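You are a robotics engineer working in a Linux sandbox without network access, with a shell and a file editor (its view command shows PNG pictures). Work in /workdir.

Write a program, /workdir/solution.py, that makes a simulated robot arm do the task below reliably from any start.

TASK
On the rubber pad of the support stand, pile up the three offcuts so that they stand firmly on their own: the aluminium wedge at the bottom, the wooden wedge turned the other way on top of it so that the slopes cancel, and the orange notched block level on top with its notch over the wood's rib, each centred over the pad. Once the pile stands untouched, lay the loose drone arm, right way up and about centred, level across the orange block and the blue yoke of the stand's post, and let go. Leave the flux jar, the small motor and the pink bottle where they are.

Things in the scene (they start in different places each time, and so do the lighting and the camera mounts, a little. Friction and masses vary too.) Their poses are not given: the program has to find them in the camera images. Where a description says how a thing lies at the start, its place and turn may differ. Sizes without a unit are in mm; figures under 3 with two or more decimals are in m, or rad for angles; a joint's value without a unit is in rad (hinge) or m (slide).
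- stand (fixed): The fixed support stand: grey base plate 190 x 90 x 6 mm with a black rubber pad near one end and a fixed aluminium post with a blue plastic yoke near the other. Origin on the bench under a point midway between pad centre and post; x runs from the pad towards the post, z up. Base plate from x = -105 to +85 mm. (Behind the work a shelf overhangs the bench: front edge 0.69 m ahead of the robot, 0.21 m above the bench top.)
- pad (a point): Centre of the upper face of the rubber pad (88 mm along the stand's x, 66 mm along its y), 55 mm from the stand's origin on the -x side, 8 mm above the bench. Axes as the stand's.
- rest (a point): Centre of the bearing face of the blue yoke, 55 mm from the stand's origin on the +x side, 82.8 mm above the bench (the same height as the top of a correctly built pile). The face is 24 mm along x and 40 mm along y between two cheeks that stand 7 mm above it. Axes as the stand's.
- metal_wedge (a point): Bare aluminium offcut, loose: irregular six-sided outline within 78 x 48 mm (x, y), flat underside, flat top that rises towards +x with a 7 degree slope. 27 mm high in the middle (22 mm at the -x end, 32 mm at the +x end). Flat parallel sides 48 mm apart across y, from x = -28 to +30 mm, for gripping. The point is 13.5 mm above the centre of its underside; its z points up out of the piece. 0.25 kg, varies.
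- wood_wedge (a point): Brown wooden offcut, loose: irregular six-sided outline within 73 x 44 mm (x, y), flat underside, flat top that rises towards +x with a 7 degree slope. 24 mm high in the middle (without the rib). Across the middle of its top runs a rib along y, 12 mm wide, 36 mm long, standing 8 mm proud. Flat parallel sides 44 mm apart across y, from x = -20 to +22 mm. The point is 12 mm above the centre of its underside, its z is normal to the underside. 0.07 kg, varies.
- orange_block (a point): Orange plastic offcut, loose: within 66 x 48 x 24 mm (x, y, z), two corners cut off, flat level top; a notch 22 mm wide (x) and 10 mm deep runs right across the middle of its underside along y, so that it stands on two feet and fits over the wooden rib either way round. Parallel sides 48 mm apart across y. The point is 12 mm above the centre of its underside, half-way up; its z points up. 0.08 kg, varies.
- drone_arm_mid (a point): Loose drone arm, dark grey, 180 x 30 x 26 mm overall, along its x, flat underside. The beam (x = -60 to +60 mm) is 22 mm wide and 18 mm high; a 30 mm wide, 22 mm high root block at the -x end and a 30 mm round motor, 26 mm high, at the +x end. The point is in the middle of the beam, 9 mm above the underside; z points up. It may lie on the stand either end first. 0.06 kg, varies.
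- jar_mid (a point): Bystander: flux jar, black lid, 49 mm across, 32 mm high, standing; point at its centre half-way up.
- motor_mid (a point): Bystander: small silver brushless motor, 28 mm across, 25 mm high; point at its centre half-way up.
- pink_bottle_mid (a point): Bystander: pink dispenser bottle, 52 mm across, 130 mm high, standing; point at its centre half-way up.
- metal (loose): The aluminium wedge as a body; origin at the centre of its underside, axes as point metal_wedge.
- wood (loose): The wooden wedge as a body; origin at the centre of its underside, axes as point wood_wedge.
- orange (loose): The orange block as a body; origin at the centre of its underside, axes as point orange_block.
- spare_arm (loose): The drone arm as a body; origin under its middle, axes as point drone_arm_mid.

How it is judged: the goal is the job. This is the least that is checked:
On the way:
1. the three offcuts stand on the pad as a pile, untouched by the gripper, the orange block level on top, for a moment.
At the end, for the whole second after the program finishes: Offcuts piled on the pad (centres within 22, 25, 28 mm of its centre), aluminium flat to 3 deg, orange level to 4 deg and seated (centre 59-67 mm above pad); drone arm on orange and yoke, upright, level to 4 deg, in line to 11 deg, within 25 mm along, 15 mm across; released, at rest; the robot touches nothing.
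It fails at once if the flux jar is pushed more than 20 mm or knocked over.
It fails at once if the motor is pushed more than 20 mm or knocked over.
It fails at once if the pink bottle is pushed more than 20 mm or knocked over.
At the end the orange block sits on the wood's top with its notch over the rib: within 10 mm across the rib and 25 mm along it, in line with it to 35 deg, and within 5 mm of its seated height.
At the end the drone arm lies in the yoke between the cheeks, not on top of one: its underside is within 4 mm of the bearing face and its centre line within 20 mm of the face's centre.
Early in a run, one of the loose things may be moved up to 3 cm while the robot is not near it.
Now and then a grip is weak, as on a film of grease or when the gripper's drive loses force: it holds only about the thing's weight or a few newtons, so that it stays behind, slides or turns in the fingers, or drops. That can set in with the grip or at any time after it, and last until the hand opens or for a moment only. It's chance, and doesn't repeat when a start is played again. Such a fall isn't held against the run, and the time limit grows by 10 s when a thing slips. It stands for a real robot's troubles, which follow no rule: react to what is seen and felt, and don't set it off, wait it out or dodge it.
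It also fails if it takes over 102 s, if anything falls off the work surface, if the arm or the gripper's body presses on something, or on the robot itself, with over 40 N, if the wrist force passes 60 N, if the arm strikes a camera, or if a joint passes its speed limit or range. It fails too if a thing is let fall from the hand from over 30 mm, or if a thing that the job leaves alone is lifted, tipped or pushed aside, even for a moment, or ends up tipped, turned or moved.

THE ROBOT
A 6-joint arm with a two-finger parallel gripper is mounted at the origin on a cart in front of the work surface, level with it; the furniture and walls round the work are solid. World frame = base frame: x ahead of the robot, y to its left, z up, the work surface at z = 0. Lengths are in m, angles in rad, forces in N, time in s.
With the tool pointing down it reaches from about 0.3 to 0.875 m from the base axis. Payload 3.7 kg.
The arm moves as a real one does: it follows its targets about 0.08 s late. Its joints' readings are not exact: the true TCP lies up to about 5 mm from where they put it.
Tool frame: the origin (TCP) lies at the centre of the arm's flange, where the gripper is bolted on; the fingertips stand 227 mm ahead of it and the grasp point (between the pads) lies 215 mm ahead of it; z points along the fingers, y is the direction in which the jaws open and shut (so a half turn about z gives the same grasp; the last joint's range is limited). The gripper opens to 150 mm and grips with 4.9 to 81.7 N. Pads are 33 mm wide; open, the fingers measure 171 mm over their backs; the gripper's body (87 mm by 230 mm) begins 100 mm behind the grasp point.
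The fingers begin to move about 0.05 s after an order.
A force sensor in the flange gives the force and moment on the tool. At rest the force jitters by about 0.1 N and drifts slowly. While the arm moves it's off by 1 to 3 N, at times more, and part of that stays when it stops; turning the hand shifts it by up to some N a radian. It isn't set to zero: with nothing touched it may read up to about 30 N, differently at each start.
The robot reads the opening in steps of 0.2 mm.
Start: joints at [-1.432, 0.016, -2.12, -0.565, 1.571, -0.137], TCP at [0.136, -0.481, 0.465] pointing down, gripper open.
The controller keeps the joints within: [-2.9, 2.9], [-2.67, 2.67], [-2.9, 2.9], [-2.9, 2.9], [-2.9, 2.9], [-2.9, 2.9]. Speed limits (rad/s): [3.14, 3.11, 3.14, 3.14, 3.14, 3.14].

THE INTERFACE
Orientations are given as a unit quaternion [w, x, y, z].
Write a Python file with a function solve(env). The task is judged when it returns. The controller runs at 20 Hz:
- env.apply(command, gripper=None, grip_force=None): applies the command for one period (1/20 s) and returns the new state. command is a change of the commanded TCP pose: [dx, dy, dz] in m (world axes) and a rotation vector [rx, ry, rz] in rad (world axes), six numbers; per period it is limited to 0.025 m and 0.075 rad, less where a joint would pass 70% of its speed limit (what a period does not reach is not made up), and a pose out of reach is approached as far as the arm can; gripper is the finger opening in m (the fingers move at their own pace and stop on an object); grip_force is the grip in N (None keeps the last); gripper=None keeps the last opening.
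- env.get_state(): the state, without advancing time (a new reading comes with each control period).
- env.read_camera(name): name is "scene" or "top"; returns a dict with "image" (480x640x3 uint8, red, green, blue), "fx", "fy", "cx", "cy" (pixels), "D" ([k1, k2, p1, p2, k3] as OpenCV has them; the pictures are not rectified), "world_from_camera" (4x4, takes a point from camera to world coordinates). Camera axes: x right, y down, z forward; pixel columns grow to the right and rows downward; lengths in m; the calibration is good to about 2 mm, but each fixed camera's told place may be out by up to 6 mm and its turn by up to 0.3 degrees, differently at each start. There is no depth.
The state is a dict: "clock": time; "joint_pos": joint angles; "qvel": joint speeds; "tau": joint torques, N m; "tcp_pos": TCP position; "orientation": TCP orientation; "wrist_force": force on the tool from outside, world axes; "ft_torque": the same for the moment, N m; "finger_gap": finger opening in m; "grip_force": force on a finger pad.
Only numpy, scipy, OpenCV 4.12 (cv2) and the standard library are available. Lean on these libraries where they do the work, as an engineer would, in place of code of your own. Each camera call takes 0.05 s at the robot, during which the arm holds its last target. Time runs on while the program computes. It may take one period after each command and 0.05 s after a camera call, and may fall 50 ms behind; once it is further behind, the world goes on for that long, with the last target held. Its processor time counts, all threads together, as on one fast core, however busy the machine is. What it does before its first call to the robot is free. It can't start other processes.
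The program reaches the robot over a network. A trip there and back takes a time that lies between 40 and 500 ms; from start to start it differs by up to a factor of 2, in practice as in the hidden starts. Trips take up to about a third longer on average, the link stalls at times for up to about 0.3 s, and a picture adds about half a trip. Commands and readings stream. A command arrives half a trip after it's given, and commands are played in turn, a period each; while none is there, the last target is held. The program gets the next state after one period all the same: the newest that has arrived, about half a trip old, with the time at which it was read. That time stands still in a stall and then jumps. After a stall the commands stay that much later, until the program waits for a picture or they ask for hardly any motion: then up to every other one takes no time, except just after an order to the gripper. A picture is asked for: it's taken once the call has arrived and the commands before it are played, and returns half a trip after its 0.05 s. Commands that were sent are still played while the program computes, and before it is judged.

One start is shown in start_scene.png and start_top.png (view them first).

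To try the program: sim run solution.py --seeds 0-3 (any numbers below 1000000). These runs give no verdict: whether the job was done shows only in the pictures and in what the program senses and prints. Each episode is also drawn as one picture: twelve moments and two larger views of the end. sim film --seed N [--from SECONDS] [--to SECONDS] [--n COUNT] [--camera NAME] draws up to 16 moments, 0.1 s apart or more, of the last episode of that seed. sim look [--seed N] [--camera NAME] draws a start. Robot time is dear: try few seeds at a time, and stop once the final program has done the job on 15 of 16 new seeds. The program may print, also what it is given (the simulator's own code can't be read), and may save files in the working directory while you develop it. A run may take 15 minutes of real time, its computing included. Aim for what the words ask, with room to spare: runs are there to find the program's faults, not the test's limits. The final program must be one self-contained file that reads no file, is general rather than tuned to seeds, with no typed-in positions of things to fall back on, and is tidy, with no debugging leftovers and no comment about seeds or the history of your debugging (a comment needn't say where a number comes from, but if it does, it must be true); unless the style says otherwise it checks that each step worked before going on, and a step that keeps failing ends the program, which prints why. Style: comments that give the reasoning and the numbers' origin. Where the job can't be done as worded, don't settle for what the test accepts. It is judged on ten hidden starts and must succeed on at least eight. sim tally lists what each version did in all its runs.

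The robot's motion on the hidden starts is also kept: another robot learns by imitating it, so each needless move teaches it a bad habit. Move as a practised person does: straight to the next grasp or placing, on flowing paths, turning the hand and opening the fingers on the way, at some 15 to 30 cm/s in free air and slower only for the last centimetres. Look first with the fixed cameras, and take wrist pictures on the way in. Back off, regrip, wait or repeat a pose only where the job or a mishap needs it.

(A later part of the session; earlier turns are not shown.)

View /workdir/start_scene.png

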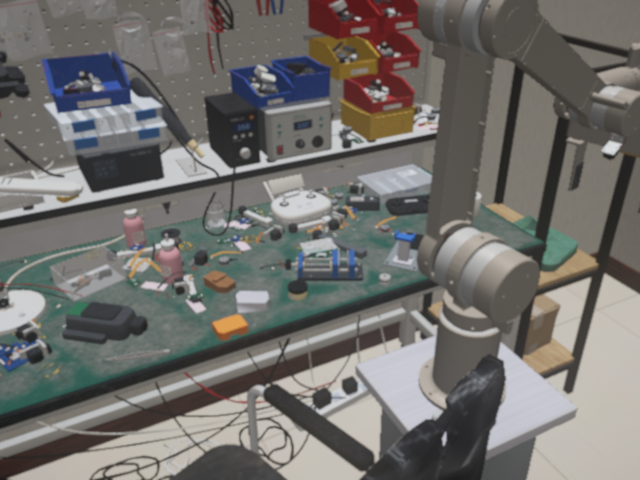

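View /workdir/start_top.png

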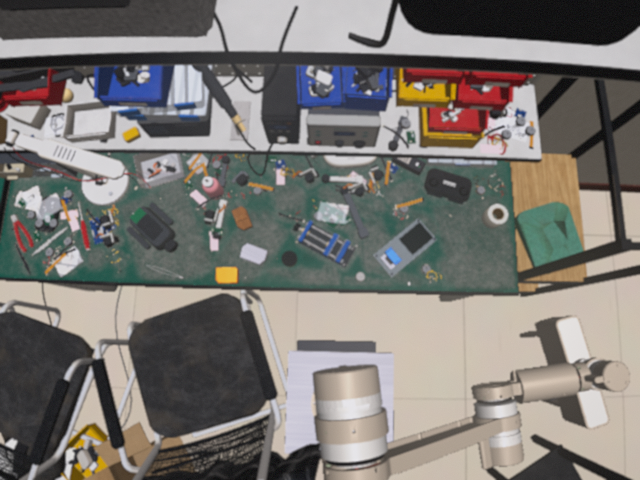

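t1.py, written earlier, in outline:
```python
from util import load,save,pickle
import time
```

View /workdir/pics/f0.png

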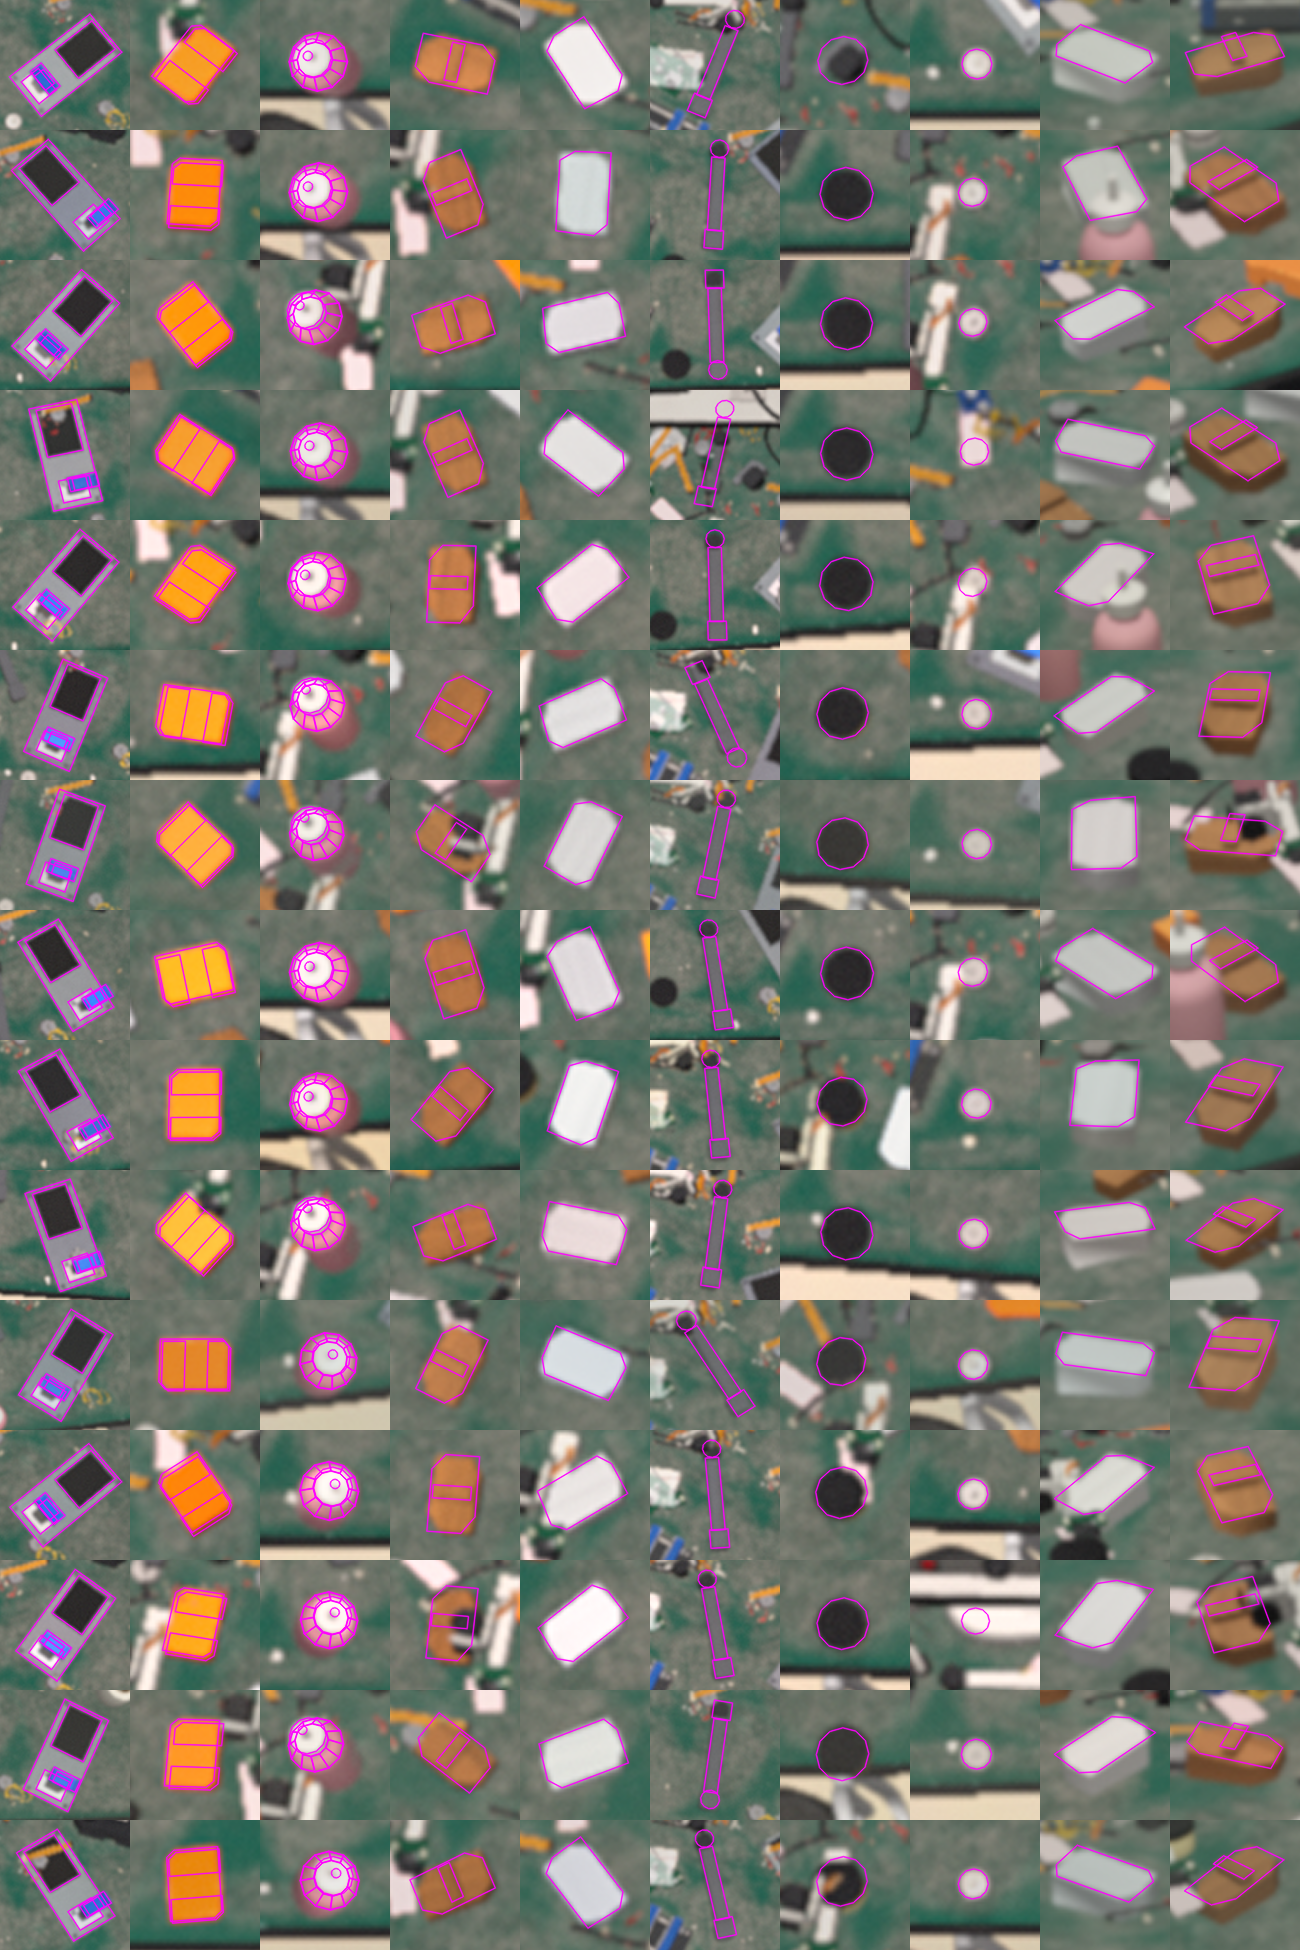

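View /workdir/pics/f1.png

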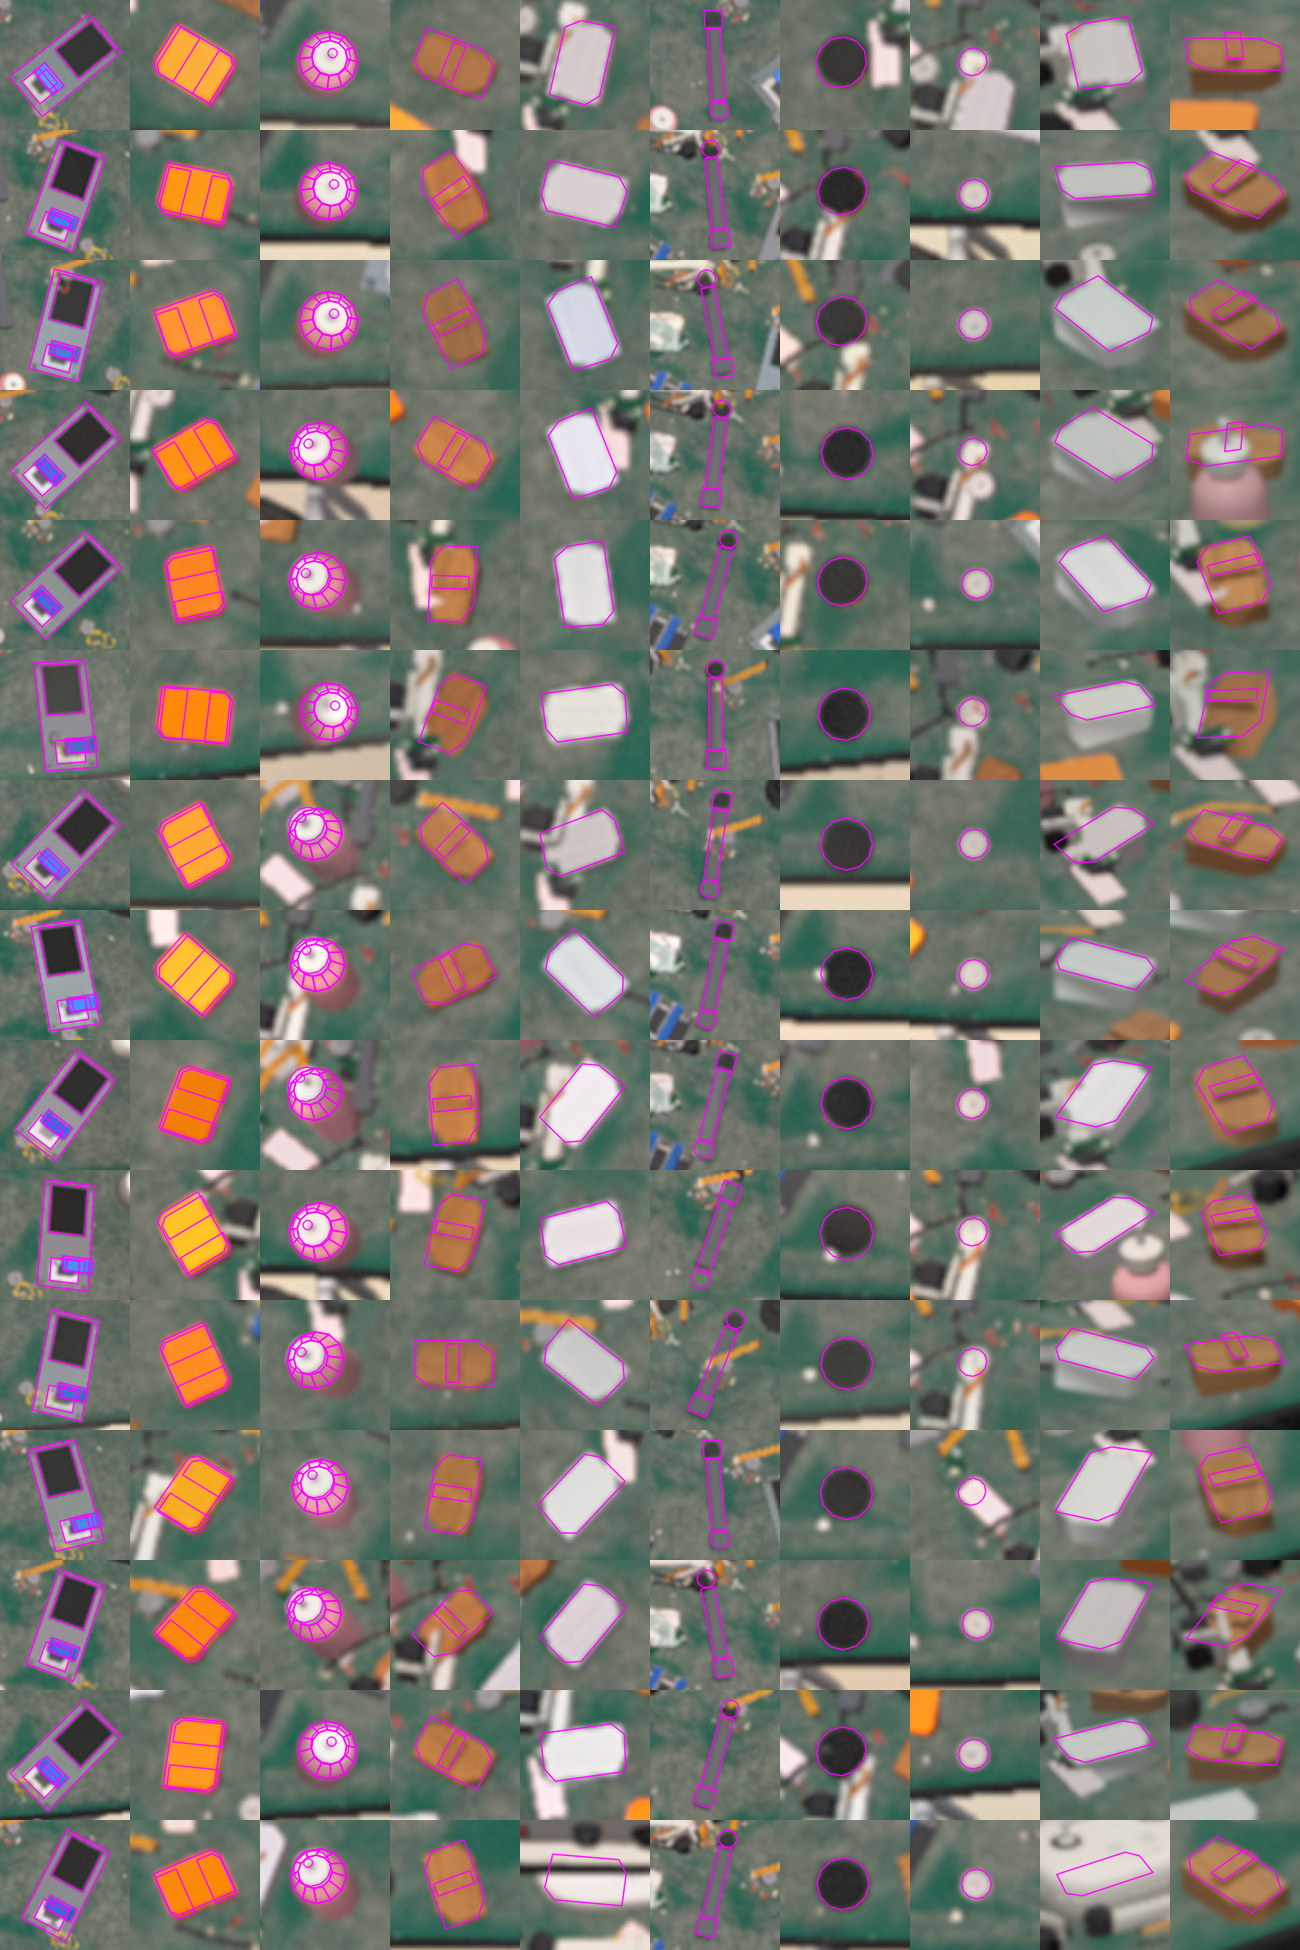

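```bash
cd /workdir; cat > t2.py <<'E'
from t1 import *
res=pickle.load(open('data/res.pkl','rb'))
sets={'metal':[0,2,3,4,5,6,7,8,9,10,12,13,14,16,17,19,20,22,24,25,27],'wood':[0,2,3,4,5,7,8,9,10,11,15,17,21,22,23,24,25,26,28,29],'orange':[1,2,3,4,5,6,7,8,10,14,15,16,17,19,20,21,23,25,28,29]}
V={s:View(load(s)['top'][0]) for s in range(30)}
o=[]
def avg(n,ss,h,sl,r=.2,x0=0):
    X,Y=np.meshgrid(np.arange(-300,300)*r+x0,-np.arange(-200,200)*r);a=0
    for s in ss:
        P=transform(res[s][n],np.dstack([X,Y,h+sl*X])*MM);a=a+cv2.remap(V[s].image,V[s].project(P).astype(np.float32),None,cv2.INTER_CUBIC)/len(ss)
    return a
for n,h,sl in (('metal',27,.123),('wood',24,.123),('orange',24,0)):
    a=avg(n,sets[n],h,sl);g=a[...,0]**2.2; m=(g>(np.median(g[150:250,200:400])+np.median(g[:20]))/2).astype(np.uint8)
    c=max(cv2.findContours(m,0,1)[0],key=len)[:,0];c=np.c_[c[:,0]-300,200-c[:,1]]*.2
    O=np.array(OUTLINE[n],float)
    for it in range(4):
      L=[]
      for i in range(6):
        p,q=O[i],O[(i+1)%6];d=(q-p)/norm(q-p);t=(c-p)@d;e=abs((c-p)@[-d[1],d[0]]);k=(t>3)&(t<norm(q-p)-3)&(e<4)
        vx,vy,x,y=cv2.fitLine(c[k].astype(np.float32),2,0,.01,.01).ravel();L.append([-vy,vx,vy*x-vx*y])
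      O=np.array([(lambda z:z[:2]/z[2])(np.cross(L[i-1],L[i])) for i in range(6)])
    print(n,O.round(1).tolist());a[::50,::3]=0;a[::3,::50]=0;o.append(a)
for args in (('stand',[s for s in range(30) if s!=20],85,0,.2,50),('stand',range(20),8,0,.4),('arm',[1,4,7,8,9,12,14,19,20],20,0,.4)):
    a=avg(*args);a[::50,::3]=255;a[::3,::50]=255;o.append(a)
save('z',np.vstack([np.hstack(o[:3]),np.hstack(o[3:])]))
from scipy.optimize import least_squares
d=load(2);a=View(d['top'][0]);b=View(d['scene'][0],(-1,4))
for nm,p,q in (('vise',(1372,540),(1458,1375)),('vise2',(1205,572),(1280,1462)),('lamp',(312,265),(175,1040)),('nozzle',(695,515),(652,1415))):
    print(nm,least_squares(lambda X:np.r_[a.project(X)-(np.array(p)/5+(60,130)-.4),b.project(X)-((np.array(q)-(0,850))/5+(40,140)-.4)],[.5,0,.05]).x.round(3))
print(np.array([transform(r['stand'],[-.055,0,0])[:2] for r in res.values()]).round(3).T)
for n in ('metal','wood','orange','arm','bottle'): p=np.array([r[n][:2,3] for r in res.values()]);print(n,np.sort(p,0)[[0,-2,-1]].round(3).T.tolist())
E
python3 t2.py
```

View /workdir/pics/z.png

```text
metal [[-38.20000076293945, 4.5], [-36.29999923706055, -23.100000381469727], [29.600000381469727, -24.200000762939453], [39.0, -7.400000095367432], [35.400001525878906, 23.100000381469727], [-29.100000381469727, 23.899999618530273]]
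wood [[-36.79999923706055, -17.399999618530273], [-11.199999809265137, -20.700000762939453], [32.900001525878906, -21.399999618530273], [36.5, 15.699999809265137], [30.399999618530273, 19.5], [-31.5, 22.899999618530273]]
orange [[-34.0, -16.399999618530273], [-25.5, -24.5], [33.400001525878906, -24.100000381469727], [33.5, 16.600000381469727], [24.700000762939453, 25.100000381469727], [-33.79999923706055, 24.700000762939453]]
vise [0.5   0.026 0.054]
vise2 [0.487 0.132 0.04 ]
lamp [0.606 0.579 0.316]
nozzle [0.51  0.426 0.139]
[[ 0.516  0.558  0.489  0.571  0.489  0.518  0.551  0.544  0.508  0.494
   0.486  0.518  0.548  0.505  0.594  0.523  0.538  0.54   0.54   0.52
   0.491  0.492  0.556  0.498  0.532  0.483  0.529  0.556  0.468  0.529]
 [-0.228 -0.248 -0.324 -0.2   -0.337 -0.185 -0.218 -0.277 -0.246 -0.217
  -0.264 -0.352 -0.306 -0.396 -0.209 -0.338 -0.246 -0.194 -0.327 -0.251
  -0.29  -0.389 -0.253 -0.381 -0.348 -0.354 -0.259 -0.265 -0.385 -0.307]]
metal [[0.426, 0.616, 0.752], [0.022, 0.434, 0.44]]
wood [[0.382, 0.634, 0.64], [0.14, 0.442, 0.456]]
orange [[0.386, 0.633, 0.634], [0.163, 0.471, 0.476]]
arm [[0.432, 0.595, 0.721], [-0.194, -0.037, 0.389]]
bottle [[0.353, 0.654, 0.66], [-0.1, 0.43, 0.459]]
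```

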